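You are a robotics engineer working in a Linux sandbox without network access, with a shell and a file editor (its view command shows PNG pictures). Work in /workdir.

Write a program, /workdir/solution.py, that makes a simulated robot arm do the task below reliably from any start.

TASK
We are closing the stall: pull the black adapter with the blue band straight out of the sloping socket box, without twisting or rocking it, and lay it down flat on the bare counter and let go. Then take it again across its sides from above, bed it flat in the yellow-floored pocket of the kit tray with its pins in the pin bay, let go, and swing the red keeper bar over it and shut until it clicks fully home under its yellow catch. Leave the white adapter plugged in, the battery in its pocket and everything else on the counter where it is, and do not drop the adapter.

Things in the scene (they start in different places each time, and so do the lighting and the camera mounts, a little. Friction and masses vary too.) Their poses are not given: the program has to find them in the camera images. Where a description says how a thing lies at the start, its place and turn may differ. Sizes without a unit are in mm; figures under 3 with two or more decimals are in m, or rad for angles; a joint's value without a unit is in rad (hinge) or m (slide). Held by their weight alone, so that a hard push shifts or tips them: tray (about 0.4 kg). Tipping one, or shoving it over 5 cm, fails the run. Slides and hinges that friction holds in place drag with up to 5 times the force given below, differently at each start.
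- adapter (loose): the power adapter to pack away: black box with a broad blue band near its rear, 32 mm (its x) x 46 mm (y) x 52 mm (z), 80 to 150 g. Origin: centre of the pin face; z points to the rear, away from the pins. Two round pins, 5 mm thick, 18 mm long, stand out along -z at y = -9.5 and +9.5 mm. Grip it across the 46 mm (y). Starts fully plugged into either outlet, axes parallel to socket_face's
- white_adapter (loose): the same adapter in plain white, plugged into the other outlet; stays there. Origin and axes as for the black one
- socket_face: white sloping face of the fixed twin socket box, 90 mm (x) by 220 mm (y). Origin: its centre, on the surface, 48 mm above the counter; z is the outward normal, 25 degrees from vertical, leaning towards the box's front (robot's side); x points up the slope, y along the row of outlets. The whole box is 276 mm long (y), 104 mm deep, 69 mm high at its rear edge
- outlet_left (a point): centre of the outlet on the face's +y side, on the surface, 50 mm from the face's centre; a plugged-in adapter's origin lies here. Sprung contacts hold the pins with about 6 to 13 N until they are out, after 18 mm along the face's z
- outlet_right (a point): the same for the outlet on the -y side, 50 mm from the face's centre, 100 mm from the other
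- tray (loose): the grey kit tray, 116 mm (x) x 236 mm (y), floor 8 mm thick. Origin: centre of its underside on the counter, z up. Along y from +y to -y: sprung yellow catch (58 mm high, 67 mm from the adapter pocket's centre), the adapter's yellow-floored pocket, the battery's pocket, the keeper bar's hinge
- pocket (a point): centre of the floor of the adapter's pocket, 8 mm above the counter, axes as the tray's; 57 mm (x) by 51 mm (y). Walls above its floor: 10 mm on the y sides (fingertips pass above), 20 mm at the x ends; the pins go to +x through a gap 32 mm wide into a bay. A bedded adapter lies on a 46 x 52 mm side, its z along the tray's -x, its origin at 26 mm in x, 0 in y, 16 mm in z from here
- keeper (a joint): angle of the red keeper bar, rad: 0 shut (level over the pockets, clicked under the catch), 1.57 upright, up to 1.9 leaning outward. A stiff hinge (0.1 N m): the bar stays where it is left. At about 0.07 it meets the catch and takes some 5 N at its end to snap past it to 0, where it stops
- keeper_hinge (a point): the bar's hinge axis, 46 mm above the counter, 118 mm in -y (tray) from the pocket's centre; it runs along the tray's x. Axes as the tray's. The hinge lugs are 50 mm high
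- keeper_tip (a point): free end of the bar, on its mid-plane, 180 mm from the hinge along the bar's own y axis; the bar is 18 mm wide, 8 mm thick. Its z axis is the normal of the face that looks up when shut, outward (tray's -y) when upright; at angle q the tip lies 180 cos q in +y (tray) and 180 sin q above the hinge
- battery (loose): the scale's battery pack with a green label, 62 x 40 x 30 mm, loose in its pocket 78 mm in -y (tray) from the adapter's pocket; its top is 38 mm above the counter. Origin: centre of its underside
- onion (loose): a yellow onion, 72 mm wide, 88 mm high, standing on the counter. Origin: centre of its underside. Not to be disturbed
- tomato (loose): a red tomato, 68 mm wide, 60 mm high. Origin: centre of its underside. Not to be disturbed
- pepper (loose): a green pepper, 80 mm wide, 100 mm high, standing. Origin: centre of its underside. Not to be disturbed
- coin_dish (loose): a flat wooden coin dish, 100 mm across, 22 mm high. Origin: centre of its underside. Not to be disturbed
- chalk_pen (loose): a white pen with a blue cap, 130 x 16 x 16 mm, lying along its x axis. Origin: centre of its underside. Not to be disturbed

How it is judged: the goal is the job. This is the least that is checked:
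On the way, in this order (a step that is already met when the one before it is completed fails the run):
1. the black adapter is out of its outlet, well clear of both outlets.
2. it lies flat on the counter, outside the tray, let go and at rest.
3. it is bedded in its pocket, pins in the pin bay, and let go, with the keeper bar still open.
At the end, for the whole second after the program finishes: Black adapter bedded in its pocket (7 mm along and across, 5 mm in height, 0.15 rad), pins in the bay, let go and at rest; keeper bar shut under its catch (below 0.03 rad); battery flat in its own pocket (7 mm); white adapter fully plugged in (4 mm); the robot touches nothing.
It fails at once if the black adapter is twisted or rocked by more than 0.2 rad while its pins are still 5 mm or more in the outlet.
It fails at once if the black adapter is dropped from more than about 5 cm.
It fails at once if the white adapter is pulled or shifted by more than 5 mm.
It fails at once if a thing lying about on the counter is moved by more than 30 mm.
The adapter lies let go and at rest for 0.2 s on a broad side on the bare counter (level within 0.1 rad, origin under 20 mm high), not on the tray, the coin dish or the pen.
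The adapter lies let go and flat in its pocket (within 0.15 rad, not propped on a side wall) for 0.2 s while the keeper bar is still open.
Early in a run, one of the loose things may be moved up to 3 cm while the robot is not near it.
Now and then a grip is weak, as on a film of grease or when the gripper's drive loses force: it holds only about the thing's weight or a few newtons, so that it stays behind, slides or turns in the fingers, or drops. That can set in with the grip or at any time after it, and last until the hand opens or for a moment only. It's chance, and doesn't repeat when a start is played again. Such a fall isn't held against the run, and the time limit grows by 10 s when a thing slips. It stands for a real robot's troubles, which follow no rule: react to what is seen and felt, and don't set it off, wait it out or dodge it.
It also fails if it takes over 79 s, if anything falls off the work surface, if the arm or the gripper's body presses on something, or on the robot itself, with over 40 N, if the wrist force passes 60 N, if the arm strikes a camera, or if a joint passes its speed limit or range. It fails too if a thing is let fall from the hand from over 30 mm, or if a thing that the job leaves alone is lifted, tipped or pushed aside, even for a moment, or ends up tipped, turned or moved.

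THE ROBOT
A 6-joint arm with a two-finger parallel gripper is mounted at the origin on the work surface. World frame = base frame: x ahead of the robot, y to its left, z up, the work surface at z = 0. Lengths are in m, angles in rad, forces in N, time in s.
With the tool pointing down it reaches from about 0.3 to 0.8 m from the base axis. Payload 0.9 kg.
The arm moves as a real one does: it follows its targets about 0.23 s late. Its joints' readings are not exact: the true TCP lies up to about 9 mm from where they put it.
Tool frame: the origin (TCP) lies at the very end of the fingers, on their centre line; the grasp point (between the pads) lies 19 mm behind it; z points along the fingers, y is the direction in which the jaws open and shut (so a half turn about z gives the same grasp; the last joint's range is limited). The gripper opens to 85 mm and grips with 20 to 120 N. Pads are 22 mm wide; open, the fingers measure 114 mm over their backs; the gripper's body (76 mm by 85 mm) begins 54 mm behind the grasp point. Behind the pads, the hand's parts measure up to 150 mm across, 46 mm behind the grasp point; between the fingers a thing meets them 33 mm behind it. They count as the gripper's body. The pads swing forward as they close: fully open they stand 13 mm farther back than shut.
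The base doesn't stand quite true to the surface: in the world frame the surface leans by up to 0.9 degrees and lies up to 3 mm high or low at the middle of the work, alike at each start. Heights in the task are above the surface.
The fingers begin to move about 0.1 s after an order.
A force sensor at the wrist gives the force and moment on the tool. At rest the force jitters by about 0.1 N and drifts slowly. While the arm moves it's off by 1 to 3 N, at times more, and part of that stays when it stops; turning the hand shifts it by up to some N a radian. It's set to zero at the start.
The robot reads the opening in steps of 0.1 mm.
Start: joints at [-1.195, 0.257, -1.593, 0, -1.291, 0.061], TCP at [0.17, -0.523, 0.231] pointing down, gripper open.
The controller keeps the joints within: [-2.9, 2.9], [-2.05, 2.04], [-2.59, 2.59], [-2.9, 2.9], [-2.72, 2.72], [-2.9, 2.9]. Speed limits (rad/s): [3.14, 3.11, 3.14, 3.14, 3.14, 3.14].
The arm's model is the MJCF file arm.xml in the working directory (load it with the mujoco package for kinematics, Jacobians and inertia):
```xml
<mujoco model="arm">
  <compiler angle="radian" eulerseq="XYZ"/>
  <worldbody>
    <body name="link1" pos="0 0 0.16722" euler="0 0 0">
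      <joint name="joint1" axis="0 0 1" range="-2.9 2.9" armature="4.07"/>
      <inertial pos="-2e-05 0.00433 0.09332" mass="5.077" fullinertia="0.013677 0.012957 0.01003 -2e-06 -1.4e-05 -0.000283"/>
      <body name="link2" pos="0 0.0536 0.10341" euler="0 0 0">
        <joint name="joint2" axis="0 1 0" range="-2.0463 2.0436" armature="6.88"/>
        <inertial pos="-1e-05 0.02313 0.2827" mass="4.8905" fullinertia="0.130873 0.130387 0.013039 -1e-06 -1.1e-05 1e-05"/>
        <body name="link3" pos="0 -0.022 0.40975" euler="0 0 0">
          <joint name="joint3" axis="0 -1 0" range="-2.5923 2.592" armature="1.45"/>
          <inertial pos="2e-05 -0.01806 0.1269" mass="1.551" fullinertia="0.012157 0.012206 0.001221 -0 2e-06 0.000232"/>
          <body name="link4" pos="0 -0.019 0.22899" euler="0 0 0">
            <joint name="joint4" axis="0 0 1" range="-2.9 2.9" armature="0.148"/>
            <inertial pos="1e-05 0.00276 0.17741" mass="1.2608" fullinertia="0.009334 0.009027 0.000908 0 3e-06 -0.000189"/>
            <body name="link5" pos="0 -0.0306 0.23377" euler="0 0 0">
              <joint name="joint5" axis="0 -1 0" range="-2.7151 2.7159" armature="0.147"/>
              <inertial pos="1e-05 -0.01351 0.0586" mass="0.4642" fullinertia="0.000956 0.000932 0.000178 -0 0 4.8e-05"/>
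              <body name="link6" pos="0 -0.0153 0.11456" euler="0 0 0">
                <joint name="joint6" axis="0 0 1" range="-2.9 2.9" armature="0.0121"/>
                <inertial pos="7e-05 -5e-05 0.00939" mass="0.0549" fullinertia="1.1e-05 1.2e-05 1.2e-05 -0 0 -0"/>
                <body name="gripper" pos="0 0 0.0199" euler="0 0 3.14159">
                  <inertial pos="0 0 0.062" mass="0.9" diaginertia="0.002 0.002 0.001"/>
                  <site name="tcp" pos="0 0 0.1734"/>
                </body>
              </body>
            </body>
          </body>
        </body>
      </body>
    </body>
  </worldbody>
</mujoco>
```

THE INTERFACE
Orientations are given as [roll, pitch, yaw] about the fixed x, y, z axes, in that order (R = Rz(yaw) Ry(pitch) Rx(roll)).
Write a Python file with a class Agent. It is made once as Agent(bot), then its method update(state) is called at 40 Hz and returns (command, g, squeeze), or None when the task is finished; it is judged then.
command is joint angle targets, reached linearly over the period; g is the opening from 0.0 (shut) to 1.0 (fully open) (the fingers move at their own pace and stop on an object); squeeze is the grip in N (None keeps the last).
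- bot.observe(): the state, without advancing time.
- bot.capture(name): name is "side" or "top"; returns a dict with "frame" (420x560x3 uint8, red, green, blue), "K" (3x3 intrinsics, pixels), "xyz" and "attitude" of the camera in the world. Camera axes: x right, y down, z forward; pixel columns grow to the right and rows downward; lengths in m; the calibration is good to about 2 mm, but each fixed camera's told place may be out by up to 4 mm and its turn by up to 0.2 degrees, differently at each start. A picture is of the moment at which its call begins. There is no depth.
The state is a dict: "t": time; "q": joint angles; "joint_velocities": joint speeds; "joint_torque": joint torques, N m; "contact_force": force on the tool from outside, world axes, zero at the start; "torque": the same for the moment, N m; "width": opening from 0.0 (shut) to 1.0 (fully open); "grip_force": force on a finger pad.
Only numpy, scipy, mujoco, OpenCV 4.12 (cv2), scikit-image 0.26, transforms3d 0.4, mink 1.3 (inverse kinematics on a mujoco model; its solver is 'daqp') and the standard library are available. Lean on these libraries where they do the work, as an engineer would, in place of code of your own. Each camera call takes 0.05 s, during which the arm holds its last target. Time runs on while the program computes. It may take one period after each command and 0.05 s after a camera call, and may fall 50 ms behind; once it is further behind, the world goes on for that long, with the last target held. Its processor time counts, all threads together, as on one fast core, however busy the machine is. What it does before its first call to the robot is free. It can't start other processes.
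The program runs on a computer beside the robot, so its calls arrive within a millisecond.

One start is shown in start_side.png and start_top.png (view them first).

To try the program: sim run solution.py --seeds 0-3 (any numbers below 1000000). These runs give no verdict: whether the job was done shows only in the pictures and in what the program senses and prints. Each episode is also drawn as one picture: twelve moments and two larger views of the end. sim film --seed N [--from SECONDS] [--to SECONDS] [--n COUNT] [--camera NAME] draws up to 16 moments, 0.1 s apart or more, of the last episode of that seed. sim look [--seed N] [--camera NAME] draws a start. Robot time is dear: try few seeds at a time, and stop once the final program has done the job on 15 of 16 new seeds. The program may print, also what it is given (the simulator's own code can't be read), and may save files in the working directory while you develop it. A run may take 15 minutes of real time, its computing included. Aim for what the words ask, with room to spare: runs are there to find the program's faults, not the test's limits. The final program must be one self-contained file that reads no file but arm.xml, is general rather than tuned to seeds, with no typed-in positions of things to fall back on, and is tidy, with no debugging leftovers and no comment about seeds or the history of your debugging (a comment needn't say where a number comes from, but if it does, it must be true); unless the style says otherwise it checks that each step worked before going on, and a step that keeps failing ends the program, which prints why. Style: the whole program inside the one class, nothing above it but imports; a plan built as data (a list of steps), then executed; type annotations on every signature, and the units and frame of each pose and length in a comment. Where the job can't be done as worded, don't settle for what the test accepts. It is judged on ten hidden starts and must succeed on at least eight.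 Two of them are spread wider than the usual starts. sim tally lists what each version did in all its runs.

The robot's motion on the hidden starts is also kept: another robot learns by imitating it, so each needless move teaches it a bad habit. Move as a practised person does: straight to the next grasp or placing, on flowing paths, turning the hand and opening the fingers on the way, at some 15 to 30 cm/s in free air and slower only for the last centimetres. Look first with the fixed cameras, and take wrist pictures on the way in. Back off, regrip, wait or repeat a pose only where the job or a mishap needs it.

View /workdir/start_side.png

View /workdir/start_top.png

```bash
cd /workdir; ls -la; cat arm.xml | head -5; sim --help; sim run --help; sim look --help; sim film --help; nproc; python -V
```

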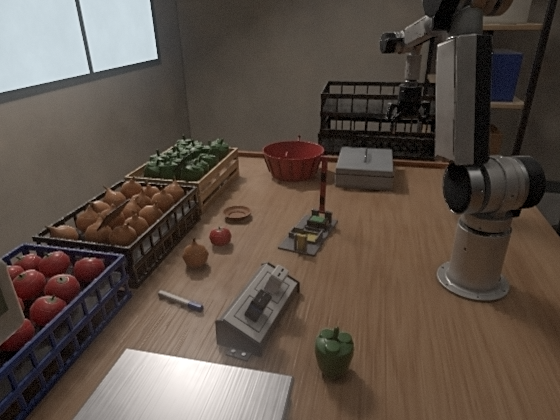

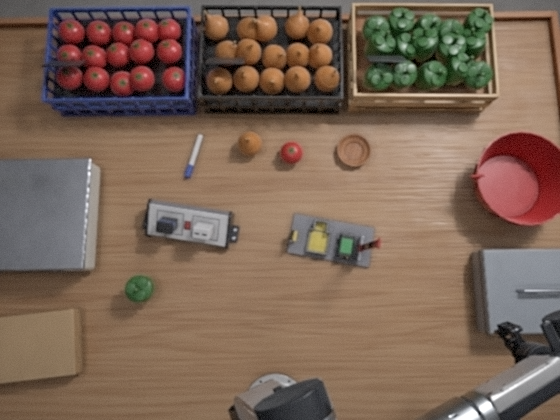

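```text
total 696
drwxr-xr-x  3 agent agent   4096 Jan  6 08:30 .
drwxr-xr-x 23 root  root    4096 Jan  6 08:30 ..
-rw-r--r--  1 agent agent   2078 Jan  1  1970 arm.xml
drwxr-xr-x  2 agent agent   4096 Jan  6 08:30 pics
-rw-r--r--  1 agent agent 342031 Jan  1  1970 start_side.png
-rw-r--r--  1 agent agent 350984 Jan  1  1970 start_top.png
<mujoco model="arm">
  <compiler angle="radian" eulerseq="XYZ"/>
  <worldbody>
    <body name="link1" pos="0 0 0.16722" euler="0 0 0">
      <joint name="joint1" axis="0 0 1" range="-2.9 2.9" armature="4.07"/>
usage: sim [-h] {run,look,film,tally} ...

positional arguments:
  {run,look,film,tally}

options:
  -h, --help            show this help message and exit
usage: sim run [-h] [--seeds SEEDS] [--film] program

positional arguments:
  program

options:
  -h, --help     show this help message and exit
  --seeds SEEDS
  --film
usage: sim look [-h] [--seed SEED] [--camera CAMERA]

options:
  -h, --help       show this help message and exit
  --seed SEED
  --camera CAMERA
usage: sim film [-h] [--seed SEED] [--from START] [--to STOP] [--n N]
                [--camera CAMERA]

options:
  -h, --help       show this help message and exit
  --seed SEED
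  --from START
  --to STOP
  --n N
  --camera CAMERA
4
Python 3.13.15
```

```bash
cd /workdir; mkdir -p data; cat > cap.py <<'E'
import numpy as np, pickle, time, os
class Agent:
    def __init__(s,bot):
        s.bot=bot; s.n=0
        d={'st':bot.observe(),'side':[bot.capture('side') for i in range(4)],'top':[bot.capture('top') for i in range(4)]}
        k=len(os.listdir('data'))
        pickle.dump(d,open(f'data/s{k}_{os.getpid()}.pkl','wb'))
        print(k,os.getpid(),d['st'])
        for c in('side','top'): print({a:b for a,b in d[c][0].items() if a!='frame'})
    def update(s,st): return None
E
time sim run cap.py --seeds 0-1; ls data pics; sim look --seed 2; sim tally
```

```text
seed 0: ran (1.7 s)
  peaks (forces smoothed over 0.04 s; joint_speed as a share of its limit): {'wrist_N': 0.02, 'joint_speed': 0.0}
  printed:
    0 906 {'t': 0.0, 'q': array([-1.19540511e+00,  2.57655596e-01, -1.59396531e+00,  6.73579666e-05,
           -1.29109691e+00,  6.05956158e-02]), 'joint_velocities': array([ 0.00114645, -0.00077424, -0.0024547 , -0.00150204, -0.0031471 ,
           -0.00031479]), 'joint_torque': array([ 1.18866555e-01, -2.63223816e+01,  1.28260473e+01, -5.65688090e-01,
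           -2.36575265e-02,  4.50805403e-03]), 'contact_force': array([0., 0., 0.]), 'torque': array([-3.10852018e-05, -4.37378720e-04,  2.64574936e-04]), 'grip_force': 0.0, 'width': 1.0000819672131147}
    {'K': array([[412.1294733 ,   0.        , 281.23233825],
           [  0.        , 412.1294733 , 209.20496184],
           [  0.        ,   0.        ,   1.        ]]), 'xyz': array([0.28129073, 0.96598416, 0.62341718]), 'attitude': array([-1.9971448 , -0.0220977 , -2.89451038])}
    {'K': array([[447.36558686,   0.        , 286.25288418],
           [  0.        , 447.36558686, 207.53221662],
           [  0.        ,   0.        ,   1.        ]]), 'xyz': array([ 0.31841999, -0.04804614,  1.27286875]), 'attitude': array([-2.96042011e+00, -2.73773864e-03, -1.57665602e+00])}
seed 1: ran (1.7 s)
  peaks (forces smoothed over 0.04 s; joint_speed as a share of its limit): {'wrist_N': 0.02, 'joint_speed': 0.0}
  printed:
    1 907 {'t': 0.0, 'q': array([-1.19540303e+00,  2.57657504e-01, -1.59396821e+00,  6.52858453e-05,
           -1.29109632e+00,  6.06011220e-02]), 'joint_velocities': array([-0.00066362,  0.00050173, -0.00206864, -0.0005216 ,  0.00188975,
            0.0019691 ]), 'joint_torque': array([ 1.21317384e-01, -2.63372018e+01,  1.28316409e+01, -5.64009692e-01,
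           -1.11686506e-02,  1.05119132e-02]), 'contact_force': array([0., 0., 0.]), 'torque': array([0.00506947, 0.00337945, 0.00191023]), 'grip_force': 0.0, 'width': 1.0000819672131147}
    {'K': array([[412.1294733 ,   0.        , 281.23233825],
           [  0.        , 412.1294733 , 209.20496184],
           [  0.        ,   0.        ,   1.        ]]), 'xyz': array([0.28088069, 0.98053275, 0.63758559]), 'attitude': array([-2.00709406,  0.01544584, -2.91535572])}
    {'K': array([[447.36558686,   0.        , 286.25288418],
           [  0.        , 447.36558686, 207.53221662],
           [  0.        ,   0.        ,   1.        ]]), 'xyz': array([ 0.30351406, -0.0382097 ,  1.29559147]), 'attitude': array([-2.95232172e+00,  2.40167852e-03, -1.59069584e+00])}
2 run
data:
s0_906.pkl
s1_907.pkl

pics:
picture: /workdir/pics/look_1.png
version 1, cap.py: 2 runs, on seeds 0-1; peak wrist force 0 N, highest fall 0 mm, largest shift of a thing to be left alone 0 mm
The program as it stands hasn't run.

real	0m5.278s
user	0m0.031s
sys	0m0.008s
```

```bash
cd /workdir; sed -i "s/print(k,os.getpid(),d\['st'\])/print(k,os.getpid())/; /for c in/d" cap.py; sim run cap.py --seeds 2-13 | grep -A1 -E "printed" | grep -v -- '--' | grep -v printed | tr '\n' ' '; ls data pics; python -c "
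import cv2;print(cv2.imread('pics/look_1.png').shape)"
```

View /workdir/pics/look_1.png

```text
    2 1658     3 1659     5 1662     4 1660     6 2859     7 2985     9 2988     8 2991     10 4111     11 4345     12 4348     13 4351 data:
s0_906.pkl
s10_4111.pkl
s11_4345.pkl
s12_4348.pkl
s13_4351.pkl
s1_907.pkl
s2_1658.pkl
s3_1659.pkl
s4_1660.pkl
s5_1662.pkl
s6_2859.pkl
s7_2985.pkl
s8_2991.pkl
s9_2988.pkl

pics:
look_1.png
(420, 560, 3)
```

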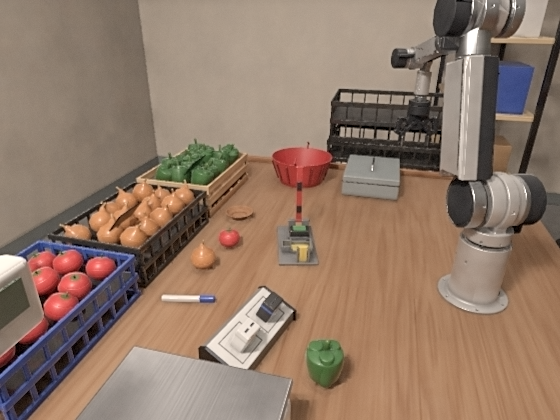

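```bash
cd /workdir; python - <<'E'
import glob,os,pickle,cv2,numpy as np
fs=sorted(glob.glob('data/*.pkl'),key=lambda f:int(f.split('_')[1][:-4]))
for i,f in enumerate(fs): os.rename(f,f'data/{i}.pkl')
D=[pickle.load(open(f'data/{i}.pkl','rb')) for i in range(14)]
T=[d['top'][0]['frame'][100:360,80:440] for d in D]+[np.zeros((260,360,3),np.uint8)]*2
cv2.imwrite('m.png',np.vstack([np.hstack(T[i*4:i*4+4]) for i in range(4)])[...,::-1])
def avg(c): return np.mean([x['frame'] for x in c],0).astype(np.uint8)
for k in (0,2):
  a=cv2.resize(avg(D[k]['top'])[170:290,120:400],None,fx=5,fy=5,interpolation=cv2.INTER_CUBIC)
  b=cv2.resize(avg(D[k]['side'])[150:370,140:420],None,fx=5,fy=5,interpolation=cv2.INTER_CUBIC)
  cv2.imwrite(f'z{k}.png',np.vstack([a,b])[...,::-1])
d=D[0]
print(np.std([x['frame'].astype(float) for x in d['top']],0).mean(),[x['xyz'] for x in d['top']])
for d in D: print(d['top'][0]['xyz'].round(3),d['side'][0]['xyz'].round(3),d['top'][0]['K'][0], d['top'][0]['frame'].mean())
E
```

View /workdir/m.png

View /workdir/z0.png

View /workdir/z2.png

```text
1.980710339499266 [array([ 0.31841999, -0.04804614,  1.27286875]), array([ 0.31841999, -0.04804614,  1.27286875]), array([ 0.31841999, -0.04804614,  1.27286875]), array([ 0.31841999, -0.04804614,  1.27286875])]
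[ 0.318 -0.048  1.273] [0.281 0.966 0.623] [447.36558686   0.         286.25288418] 115.28612103174603
[ 0.304 -0.038  1.296] [0.281 0.981 0.638] [447.36558686   0.         286.25288418] 112.99437074829932
[ 0.313 -0.02   1.299] [0.277 0.983 0.659] [447.36558686   0.         286.25288418] 110.59824971655328
[ 0.326 -0.037  1.3  ] [0.261 0.988 0.623] [447.36558686   0.         286.25288418] 113.18700113378685
[ 0.312 -0.026  1.287] [0.265 0.977 0.642] [447.36558686   0.         286.25288418] 104.6230683106576
[ 0.304 -0.051  1.3  ] [0.297 0.954 0.652] [447.36558686   0.         286.25288418] 108.53905612244898
[ 0.34  -0.052  1.288] [0.282 0.965 0.635] [447.36558686   0.         286.25288418] 103.1422760770975
[ 0.301 -0.047  1.279] [0.263 0.961 0.643] [447.36558686   0.         286.25288418] 114.30962443310658
[ 0.334 -0.028  1.29 ] [0.297 0.969 0.661] [447.36558686   0.         286.25288418] 105.05939484126984
[ 0.312 -0.039  1.299] [0.295 0.982 0.647] [447.36558686   0.         286.25288418] 111.23401502267573
[ 0.339 -0.046  1.305] [0.299 0.983 0.661] [447.36558686   0.         286.25288418] 101.71802721088436
[ 0.311 -0.046  1.305] [0.288 0.964 0.664] [447.36558686   0.         286.25288418] 117.3788066893424
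[ 0.323 -0.031  1.288] [0.265 0.984 0.654] [447.36558686   0.         286.25288418] 112.43580215419502
[ 0.337 -0.041  1.3  ] [0.268 0.972 0.652] [447.36558686   0.         286.25288418] 108.54800878684807
```

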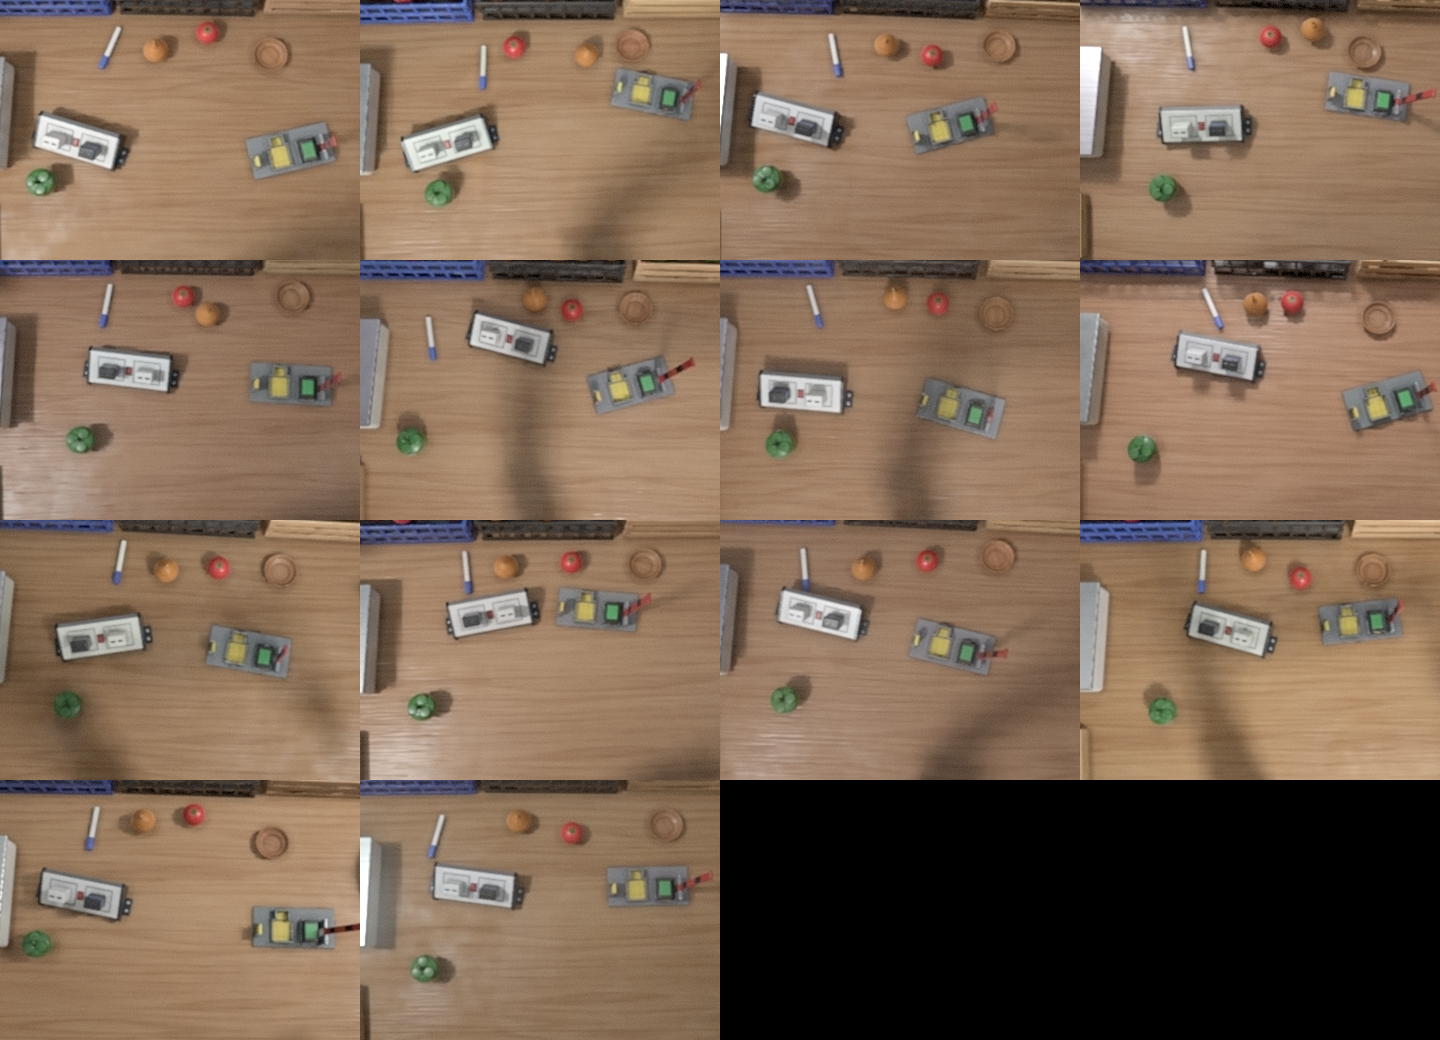

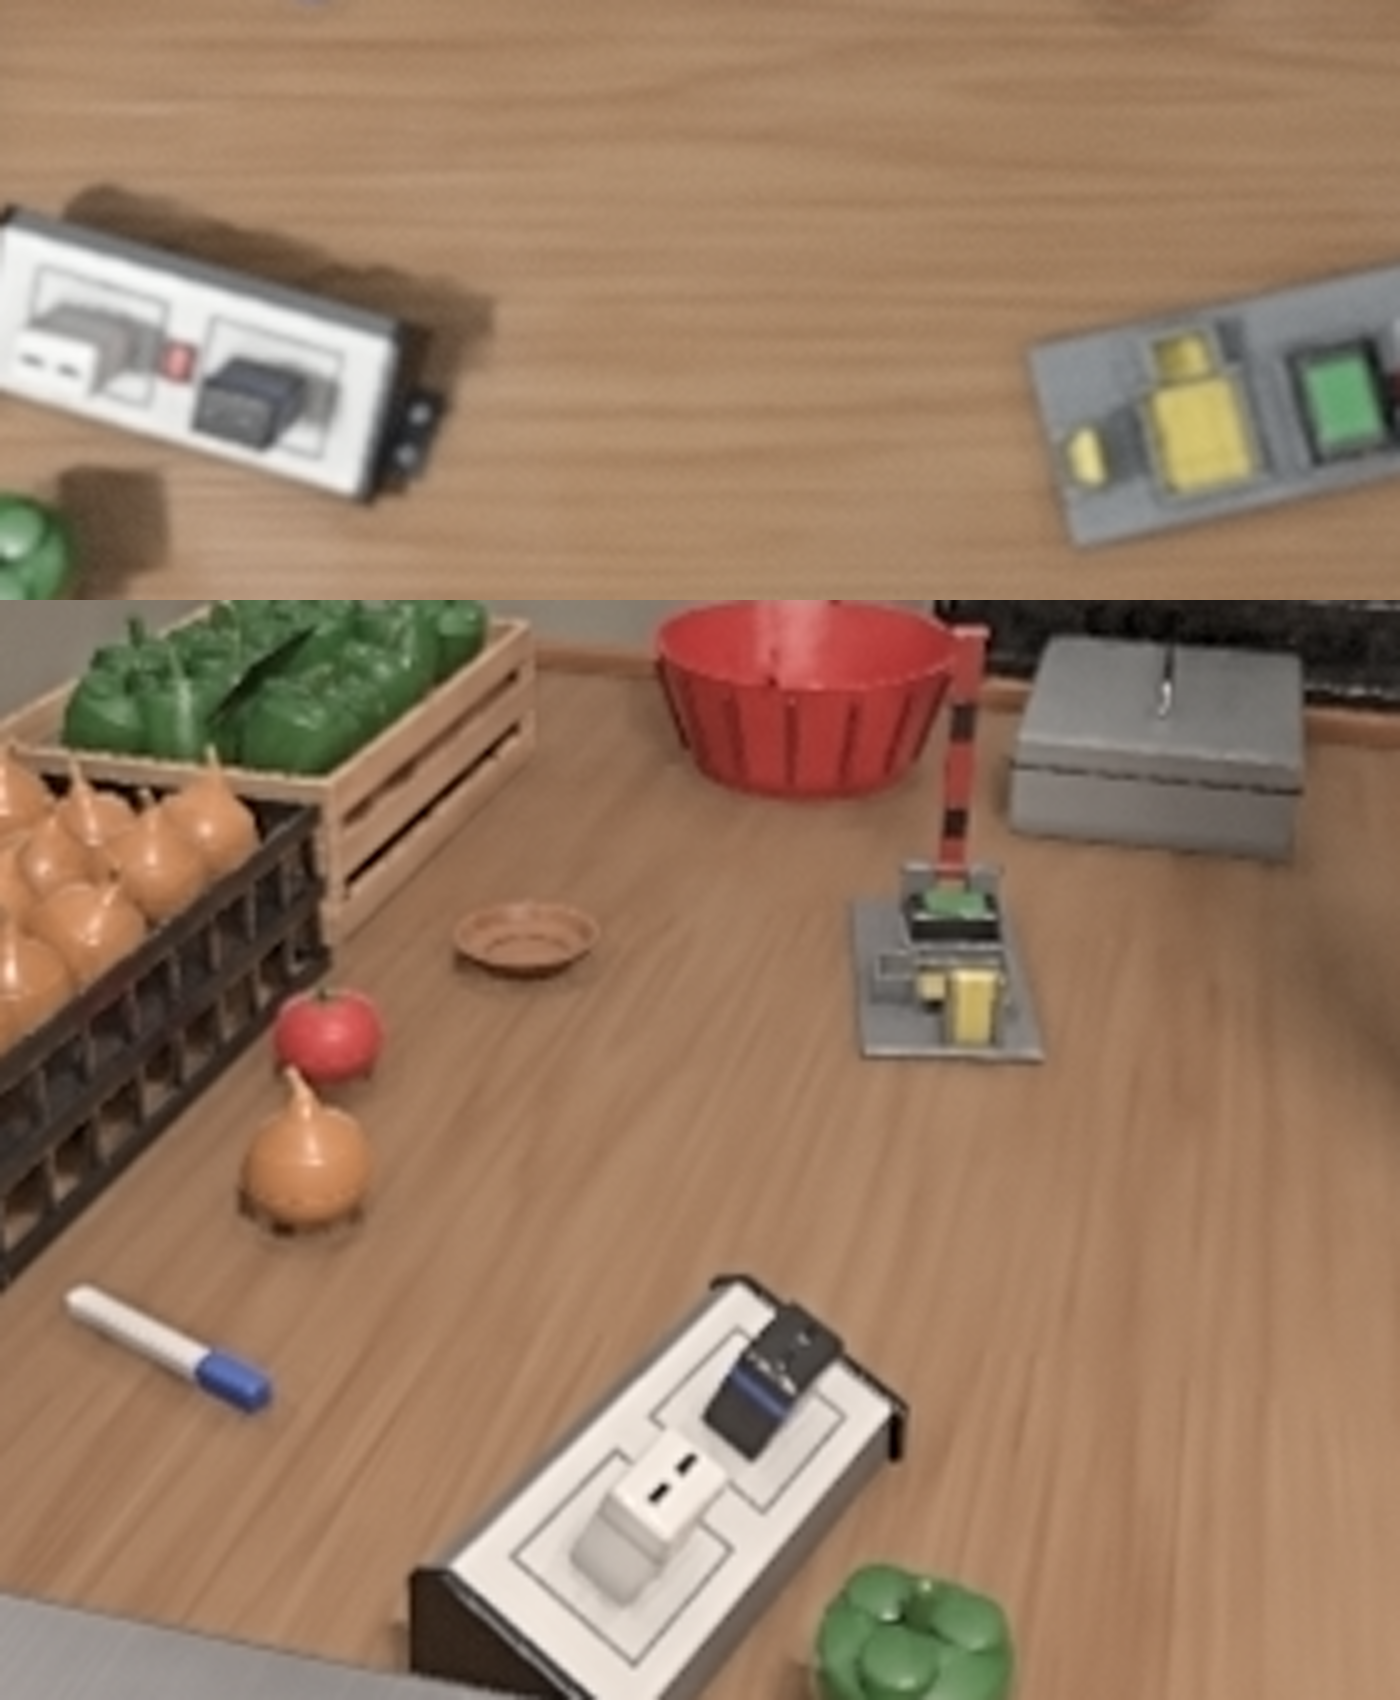

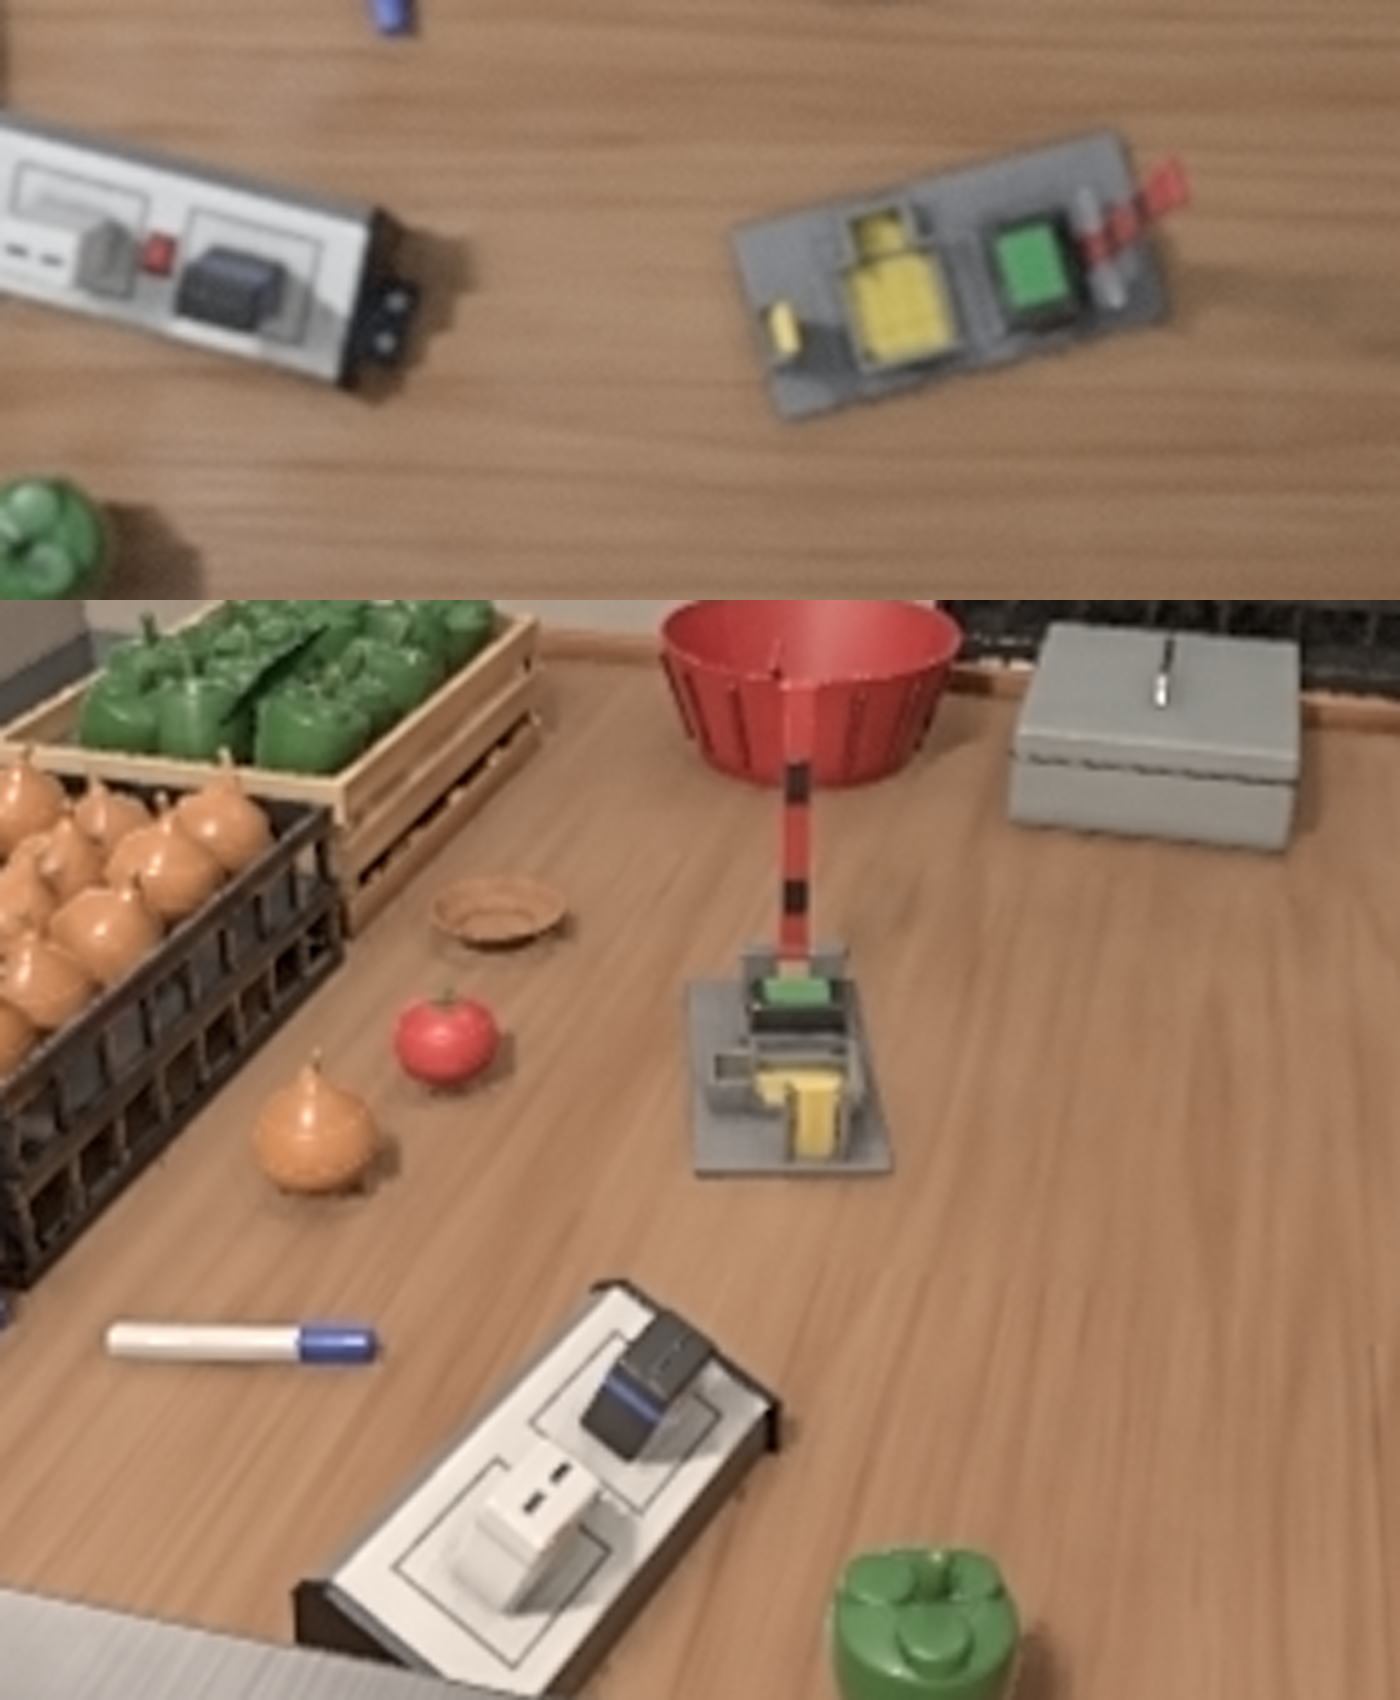

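```bash
cd /workdir; cat > geo.py <<'E'
import pickle,cv2,numpy as np
from scipy.spatial.transform import Rotation as Ro
from scipy.optimize import least_squares
from scipy.ndimage import map_coordinates
D=[pickle.load(open(f'data/{i}.pkl','rb')) for i in range(14)]
def cam(c):
    return dict(im=np.mean([x['frame'] for x in c],0).astype(np.float32),K=c[0]['K'],p=c[0]['xyz'],R=Ro.from_euler('xyz',c[0]['attitude']).as_matrix())
def proj(c,P):
    q=(P-c['p'])@c['R']@c['K'].T; return q[...,:2]/q[...,2:]
def Rz(a): return Ro.from_euler('z',a).as_matrix()
def samp(c,P):
    uv=proj(c,P).astype(np.float32); return cv2.remap(c['im'],uv[...,0],uv[...,1],cv2.INTER_CUBIC)
def ortho(c,z):
    X,Y=np.meshgrid(np.arange(.25,.8,.002),np.arange(-.45,.45,.002),indexing='ij')
    return samp(c,np.dstack([X,Y,X*0+z]))
def rect(mask,size):
    n,l,st,_=cv2.connectedComponentsWithStats(mask.astype(np.uint8)); best=None
    for i in range(1,n):
        if st[i,4]<1000: continue
        p=np.argwhere(l==i)*.002+[.25,-.45]
        (cx,cy),(w,h),a=cv2.minAreaRect(p.astype(np.float32)*1000); a=np.radians(a)
        if w>h: w,h,a=h,w,a+np.pi/2
        a=(a+np.pi/2)%np.pi-np.pi/2
        e=abs(w-size[0])+abs(h-size[1])
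        if best is None or e<best[0]: best=(e,cx/1000,cy/1000,a,w,h)
    return best
if __name__=='__main__':
  acc=[];acc2=[];acc3=[]
  for d in D:
    c=cam(d['top']); o=ortho(c,.008)
    s=(o[...,0]-o[...,2])/(o[...,0]+o[...,2]+1)
    m=cv2.morphologyEx((s<.1).astype(np.uint8),cv2.MORPH_OPEN,np.ones((3,3)))
    t=rect(m,(116,236))
    o=ortho(c,.048); w=o.min(2); b=rect(w>140,(82,220))
    print(np.round(t,3),np.round(b,3))
    X,Y=np.meshgrid(np.arange(.08,-.08,-.00025),np.arange(.15,-.15,-.00025),indexing='ij')
    acc.append(samp(c,np.dstack([X,Y,X*0+.008])@Rz(t[3]).T+[t[1],t[2],0]))
    Rb=Rz(b[3])@Ro.from_euler('y',-25,degrees=True).as_matrix()
    acc2.append(samp(c,np.dstack([X,Y,X*0])@Rb.T+[b[1],b[2],.048]))
  im=np.vstack([np.median(acc,0),np.median(acc2,0)]).clip(0,255).astype(np.uint8).copy()
  for k in range(0,1200,40): cv2.line(im,(k,632),(k,648),(255,0,0))
  cv2.imwrite('m.png',im[...,::-1])
E
python geo.py
```

View /workdir/m.png

```text
[ 1.21600e+00  4.27000e-01 -2.89000e-01  2.17000e-01  1.15426e+02
  2.36642e+02] [ 26.846   0.451   0.31   -0.295  89.511 239.335]
[ 1.47400e+00  5.87000e-01 -2.95000e-01 -2.17000e-01  1.16494e+02
  2.35020e+02] [ 33.939   0.446   0.3     0.27   94.659 241.281]
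[ 3.28000e-01  5.05000e-01 -1.23000e-01  2.78000e-01  1.15932e+02
  2.36260e+02] [ 18.147   0.505   0.326  -0.245  89.738 230.409]
[ 1.34400e+00  5.68000e-01 -2.58000e-01 -1.28000e-01  1.15846e+02
  2.37190e+02] [2.15410e+01 4.71000e-01 2.17000e-01 4.90000e-02 9.65270e+01 2.27014e+02]
[ 2.66000e-01  4.91000e-01 -2.94000e-01 -7.00000e-02  1.15854e+02
  2.36119e+02] [ 1.63300e+01  5.29000e-01  1.69000e-01 -1.30000e-01  9.13390e+01
  2.26991e+02]
[ 1.55500e+00  5.05000e-01 -2.19000e-01  2.81000e-01  1.16737e+02
  2.35183e+02] [ 1.73110e+01  6.32000e-01  1.37000e-01 -2.51000e-01  9.32400e+01
  2.26071e+02]
[ 2.10600e+00  4.38000e-01 -1.54000e-01 -2.72000e-01  1.17967e+02
  2.35861e+02] [ 2.0376e+01  4.7100e-01  2.9700e-01 -7.4000e-02  8.9606e+01  2.3277e+02]
[  0.908   0.462  -0.315   0.3   116.181 235.273] [ 2.77840e+01  5.73000e-01  1.74000e-01 -1.65000e-01  1.01927e+02
  2.27857e+02]
[ 3.26600e+00  4.82000e-01 -1.85000e-01 -1.50000e-01  1.17088e+02
  2.38178e+02] [1.51410e+01 5.04000e-01 2.36000e-01 1.72000e-01 9.06860e+01 2.26455e+02]
[ 3.05600e+00  6.12000e-01 -1.39000e-01 -1.12000e-01  1.14402e+02
  2.34542e+02] [1.94910e+01 5.97000e-01 1.73000e-01 1.63000e-01 9.48220e+01 2.26669e+02]
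[ 5.91000e-01  4.71000e-01 -1.33000e-01 -2.15000e-01  1.16069e+02
  2.35479e+02] [ 2.89160e+01  5.48000e-01  2.51000e-01 -2.11000e-01  9.10750e+01
  2.39841e+02]
[ 3.37800e+00  5.66000e-01 -2.46000e-01  1.03000e-01  1.15178e+02
  2.33444e+02] [ 1.46320e+01  5.36000e-01  1.38000e-01 -2.82000e-01  9.02930e+01
  2.26339e+02]
[ 4.78400e+00  4.34000e-01 -3.03000e-01 -2.10000e-02  1.14017e+02
  2.33199e+02] [ 1.46980e+01  5.18000e-01  3.03000e-01 -1.94000e-01  8.75060e+01
  2.29192e+02]
[ 1.34800e+00  5.44000e-01 -2.78000e-01  1.10000e-02  1.14832e+02
  2.36180e+02] [ 1.68750e+01  5.41000e-01  2.25000e-01 -1.39000e-01  9.05160e+01
  2.28358e+02]
```

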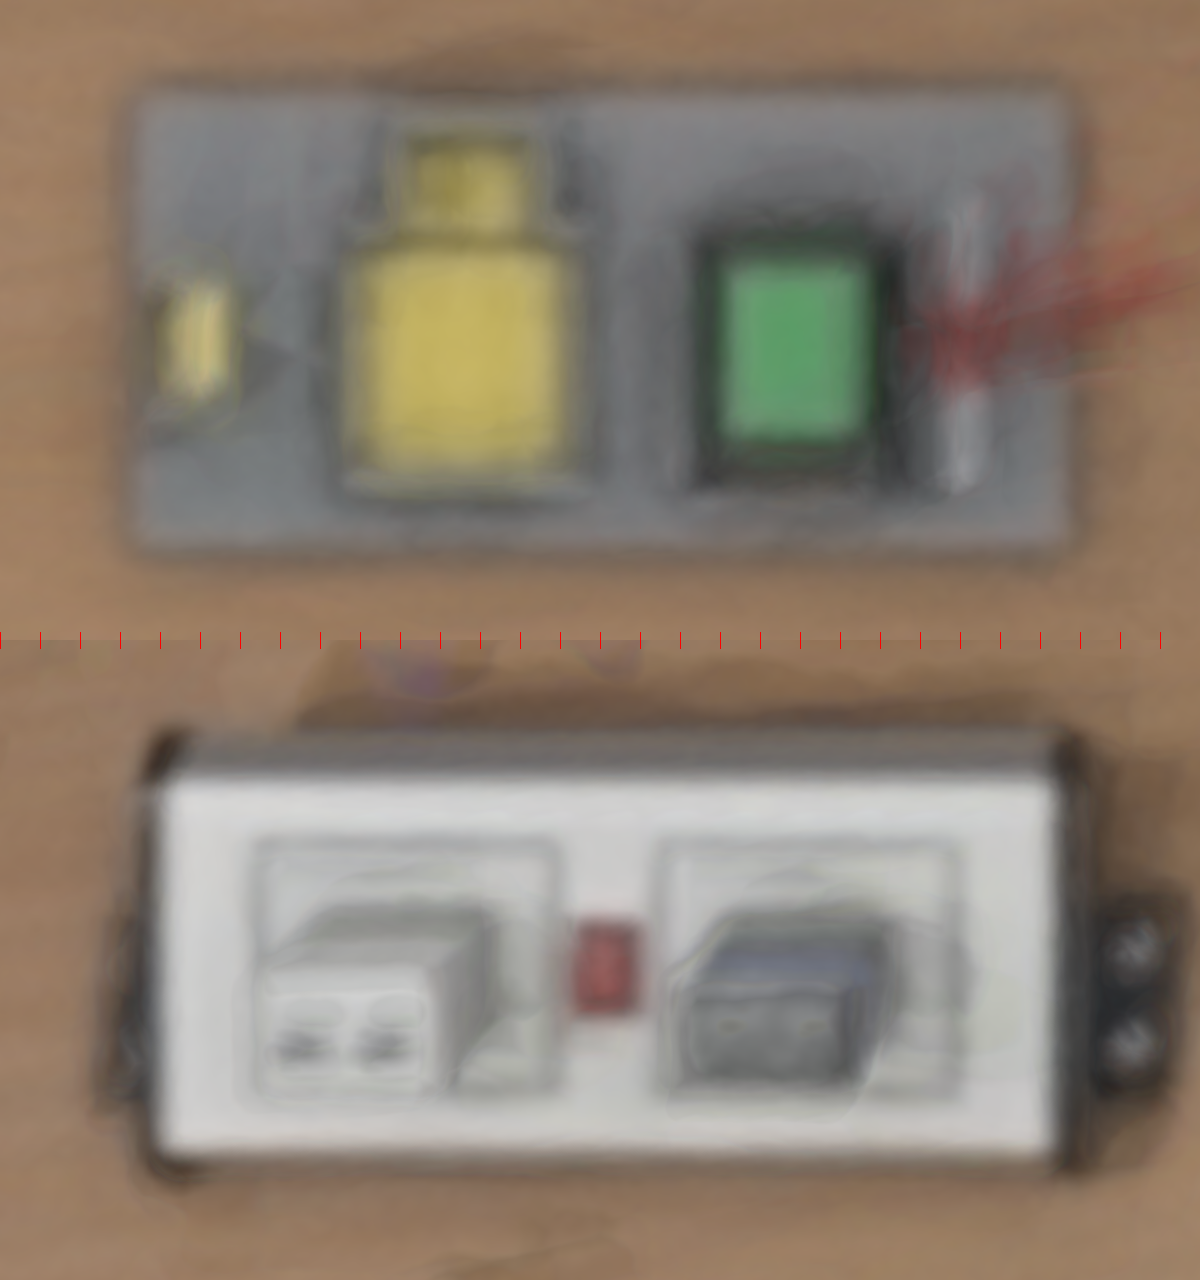

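```bash
cd /workdir; cat > geo2.py <<'E'
from geo import *
import itertools,time
np.set_printoptions(suppress=True,linewidth=200,precision=1)
def box(lo,hi): return np.array(list(itertools.product(*zip(lo,hi))),float)
def fit(shape,p,c,F,reaches=(4,2.5,2)):
    p=np.array(p,float)
    for reach in reaches:
        uv=proj(c,shape(p)); h=cv2.convexHull(uv.astype(np.float32),returnPoints=False).ravel()
        I=[];J=[];T=[]
        for i,j in zip(h,np.roll(h,-1)):
            L=np.linalg.norm(uv[i]-uv[j]); n=int((L-4)/1.5)
            for t in np.linspace(2.5,L-2.5,max(n,0))/L: I.append(i);J.append(j);T.append(t)
        T=np.array(T)[:,None]; e=uv[J]-uv[I]; N=np.c_[e[:,1],-e[:,0]]/np.linalg.norm(e,axis=1)[:,None]
        P=uv[I]+T*e; N*=np.sign(((P-uv.mean(0))*N).sum(1))[:,None]
        s=np.arange(-reach-.75,reach+.8,.25); S=(P[:,None]+s[None,:,None]*N[:,None]).astype(np.float32)
        pr=cv2.remap(F,S[...,0],S[...,1],cv2.INTER_CUBIC); g=pr[:,:-6]-pr[:,6:]; s=s[3:-3]
        w=np.clip(g-.6*g.max(1,keepdims=True),0,None)*(abs(s-s[g.argmax(1)][:,None])<1.5)+1e-9
        off=(w*s).sum(1)/w.sum(1); M=P+off[:,None]*N; W=np.clip(g.max(1)/np.median(g.max(1)),0,1)
        def res(x):
            u=proj(c,shape(x)); return W*((u[I]+T*(u[J]-u[I])-M)*N).sum(1)+x[-1]*W
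        r=least_squares(res,p,loss='cauchy',f_scale=.4,x_scale='jac'); p=r.x
    return p,np.median(abs(r.fun))
Ry=Ro.from_euler('y',-25,degrees=True).as_matrix()
FACE=box((-.045,-.11,0),(.045,.11,0))[::2]@Ry.T+[0,0,.048]; TR=box((-.058,-.118,0),(.058,.118,.008))
def hit(c,uv,z):
    d=c['R']@np.linalg.solve(c['K'],[*uv,1]); return c['p']+d*(z-c['p'][2])/d[2]
if __name__=='__main__':
  rows=[];offs=[]
  for d in D:
    c=cam(d['top']); s_=cam(d['side']); o=ortho(c,.008)
    s=(o[...,0]-o[...,2])/(o[...,0]+o[...,2]+1)
    t=rect(cv2.morphologyEx((s<.1).astype(np.uint8),cv2.MORPH_OPEN,np.ones((3,3))),(116,236))
    b=rect(ortho(c,.048).min(2)>140,(82,220))
    out=[]
    for V,p0,feat in((TR,t,lambda i:-(i[...,0]-i[...,2])/(i[...,0]+i[...,2]+1)),(FACE,b,lambda i:i.min(2))):
        sh=lambda p:V@Rz(p[2]).T+[p[0],p[1],0]
        a,ra=fit(sh,[*p0[1:4],0],c,feat(c['im'])); e,re=fit(sh,a,s_,feat(s_['im']),(6,4,2.5,2))
        # ray intersection
        h=V[:,2].mean(); A=np.r_[a[:2],h];E=np.r_[e[:2],h]; da=(A-c['p'])/(A-c['p'])[2]; de=(E-s_['p'])/(E-s_['p'])[2]
        z=np.linalg.lstsq((da-de)[:2,None],(E-A)[:2],rcond=None)[0][0]
        rows.append([*a[:2],z]); out+=[*a[:3]*1000,a[3],*(e-a)[:3]*1000,e[3],z*1000,ra,re]
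        if V is TR:
            im=c['im']; yy,xx=np.mgrid[:420,:560]; o=[]
            for f,z,loc,rad in((im[...,1]-(im[...,0]+im[...,2])/2,.038,(-.012,-.043),9),(im[...,:2].min(2)-im[...,2],.058,(-.012,.102),7)):
                u=proj(c,Rz(a[2])@[*loc,z]+[*a[:2],0]); m=np.hypot(xx-u[0],yy-u[1])<rad+3*(z<.04)
                w=np.clip(f-.5*f[m].max(),0,.3*f[m].max())*m
                o+=list((Rz(a[2]).T@(hit(c,[(w*xx).sum()/w.sum(),(w*yy).sum()/w.sum()],z)-[*a[:2],0]))[:2]*1000)
            offs.append(o)
    print(np.array(out))
  rows=np.array(rows); A=np.c_[rows[:,:2]-[.5,0],np.ones(len(rows))]; k=np.linalg.lstsq(A,rows[:,2],rcond=None)[0]; print(k*1000,np.std(A@k-rows[:,2])*1000)
  print(np.array(offs),np.mean(offs,0))
E
python geo2.py
```

```text
[ 427.3 -289.4  216.7    0.1   -4.9   -2.3   -1.4   -0.6    1.     0.1    0.1  449.2  305.9 -292.7    0.6   -6.6   -1.8    3.9    0.2    0.7    0.1    0. ]
[ 588.1 -295.3 -217.9   -0.2    2.1  -12.     0.3   -0.5    6.6    0.1    0.2  444.3  301.5  269.5    0.6    5.   -15.9    0.4    0.2   11.2    0.1    0.1]
[ 505.9 -122.7  282.6   -0.2    2.9    1.     3.3   -0.9   -0.4    0.1    0.2  502.7  324.1 -243.7    0.5   -1.3    0.8    1.5    0.2   -0.7    0.1    0.1]
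[ 568.6 -258.6 -130.2   -0.2    2.6  -10.     7.3   -0.4    5.5    0.2    0.1  465.6  214.5   48.8    0.5   -0.7   -3.    -0.9    0.3    1.8    0.1    0.1]
[ 491.1 -294.2  -69.    -0.2    2.6   -5.9    4.9   -0.6    3.4    0.1    0.1  528.   167.  -131.9    0.5    0.1   -2.9    4.6    0.2    1.9    0.1    0.1]
[ 505.2 -219.1  278.5   -0.4    5.    -2.2    1.8   -0.4    1.6    0.2    0.1  630.   135.1 -255.     0.5    0.6    4.3    7.3    0.1   -2.7    0.1    0.1]
[ 437.7 -153.3 -269.3    0.     1.6   -6.6   -9.6   -0.5    3.9    0.1    0.2  469.5  296.1  -72.3    0.5    2.5   -1.7   -3.3    0.3    1.4    0.1    0. ]
[ 462.1 -315.2  298.4   -0.2    6.3   -9.8    1.8   -0.3    5.7    0.2    0.2  565.8  173.4 -162.4    0.5    3.2   -0.2    1.5    0.2    0.6    0.1    0. ]
[ 482.3 -185.2 -147.9    0.1   -1.7  -13.3    2.2   -0.4    7.8    0.1    0.2  502.5  234.5  172.1    0.6   -2.9   -2.2    0.5    0.4    1.2    0.1    0.1]
[ 612.8 -138.3 -112.9   -0.4   -4.3    8.9    6.    -0.9   -5.6    0.2    0.1  596.4  171.1  164.     0.5   -6.1    6.6    6.     0.    -4.9    0.1    0.1]
[ 471.1 -133.5 -216.8   -0.1   -0.7    1.7    3.8   -0.7   -1.1    0.1    0.1  545.9  244.2 -213.8    0.5   -1.5    9.8    5.2    0.1   -6.9    0.1    0. ]
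[ 566.1 -246.2  104.9   -0.3    8.5  -11.7    4.4   -0.4    7.5    0.2    0.2  534.9  138.1 -281.     0.5    8.1   -4.8    1.5    0.2    4.     0.1    0. ]
[ 434.5 -303.3  -21.5   -0.6    6.   -13.2    4.6   -0.6    7.7    0.1    0.2  516.6  301.5 -194.4    0.4    0.4   -2.6    8.7    0.2    1.8    0.1    0. ]
[ 544.9 -278.2   11.7   -0.2   -2.9   -6.4    2.6   -0.7    3.3    0.1    0.1  539.8  222.7 -142.5    0.4   -4.8   -4.1    2.3    0.3    2.1    0.1    0. ]
[-28.9  -5.6   2.5] 3.519726766967616
[[-11.3 -43.  -11.8 105.4]
 [-11.7 -42.2 -12.6 103.9]
 [-12.6 -43.2 -13.  103.8]
 [-12.4 -43.1 -13.7 104.9]
 [-11.6 -42.7 -12.6 104.9]
 [-11.6 -41.9 -12.1 105.1]
 [-11.  -41.7 -11.5 104.6]
 [-12.  -42.2 -12.3 106.2]
 [-12.4 -42.  -12.4 104.9]
 [-12.4 -42.6 -13.4 103.3]
 [-11.3 -42.2 -12.  103.4]
 [-11.5 -41.6 -12.1 105.8]
 [-10.7 -41.1 -12.6 105.4]
 [-12.6 -43.4 -13.5 104.9]] [-11.8 -42.3 -12.5 104.7]
```

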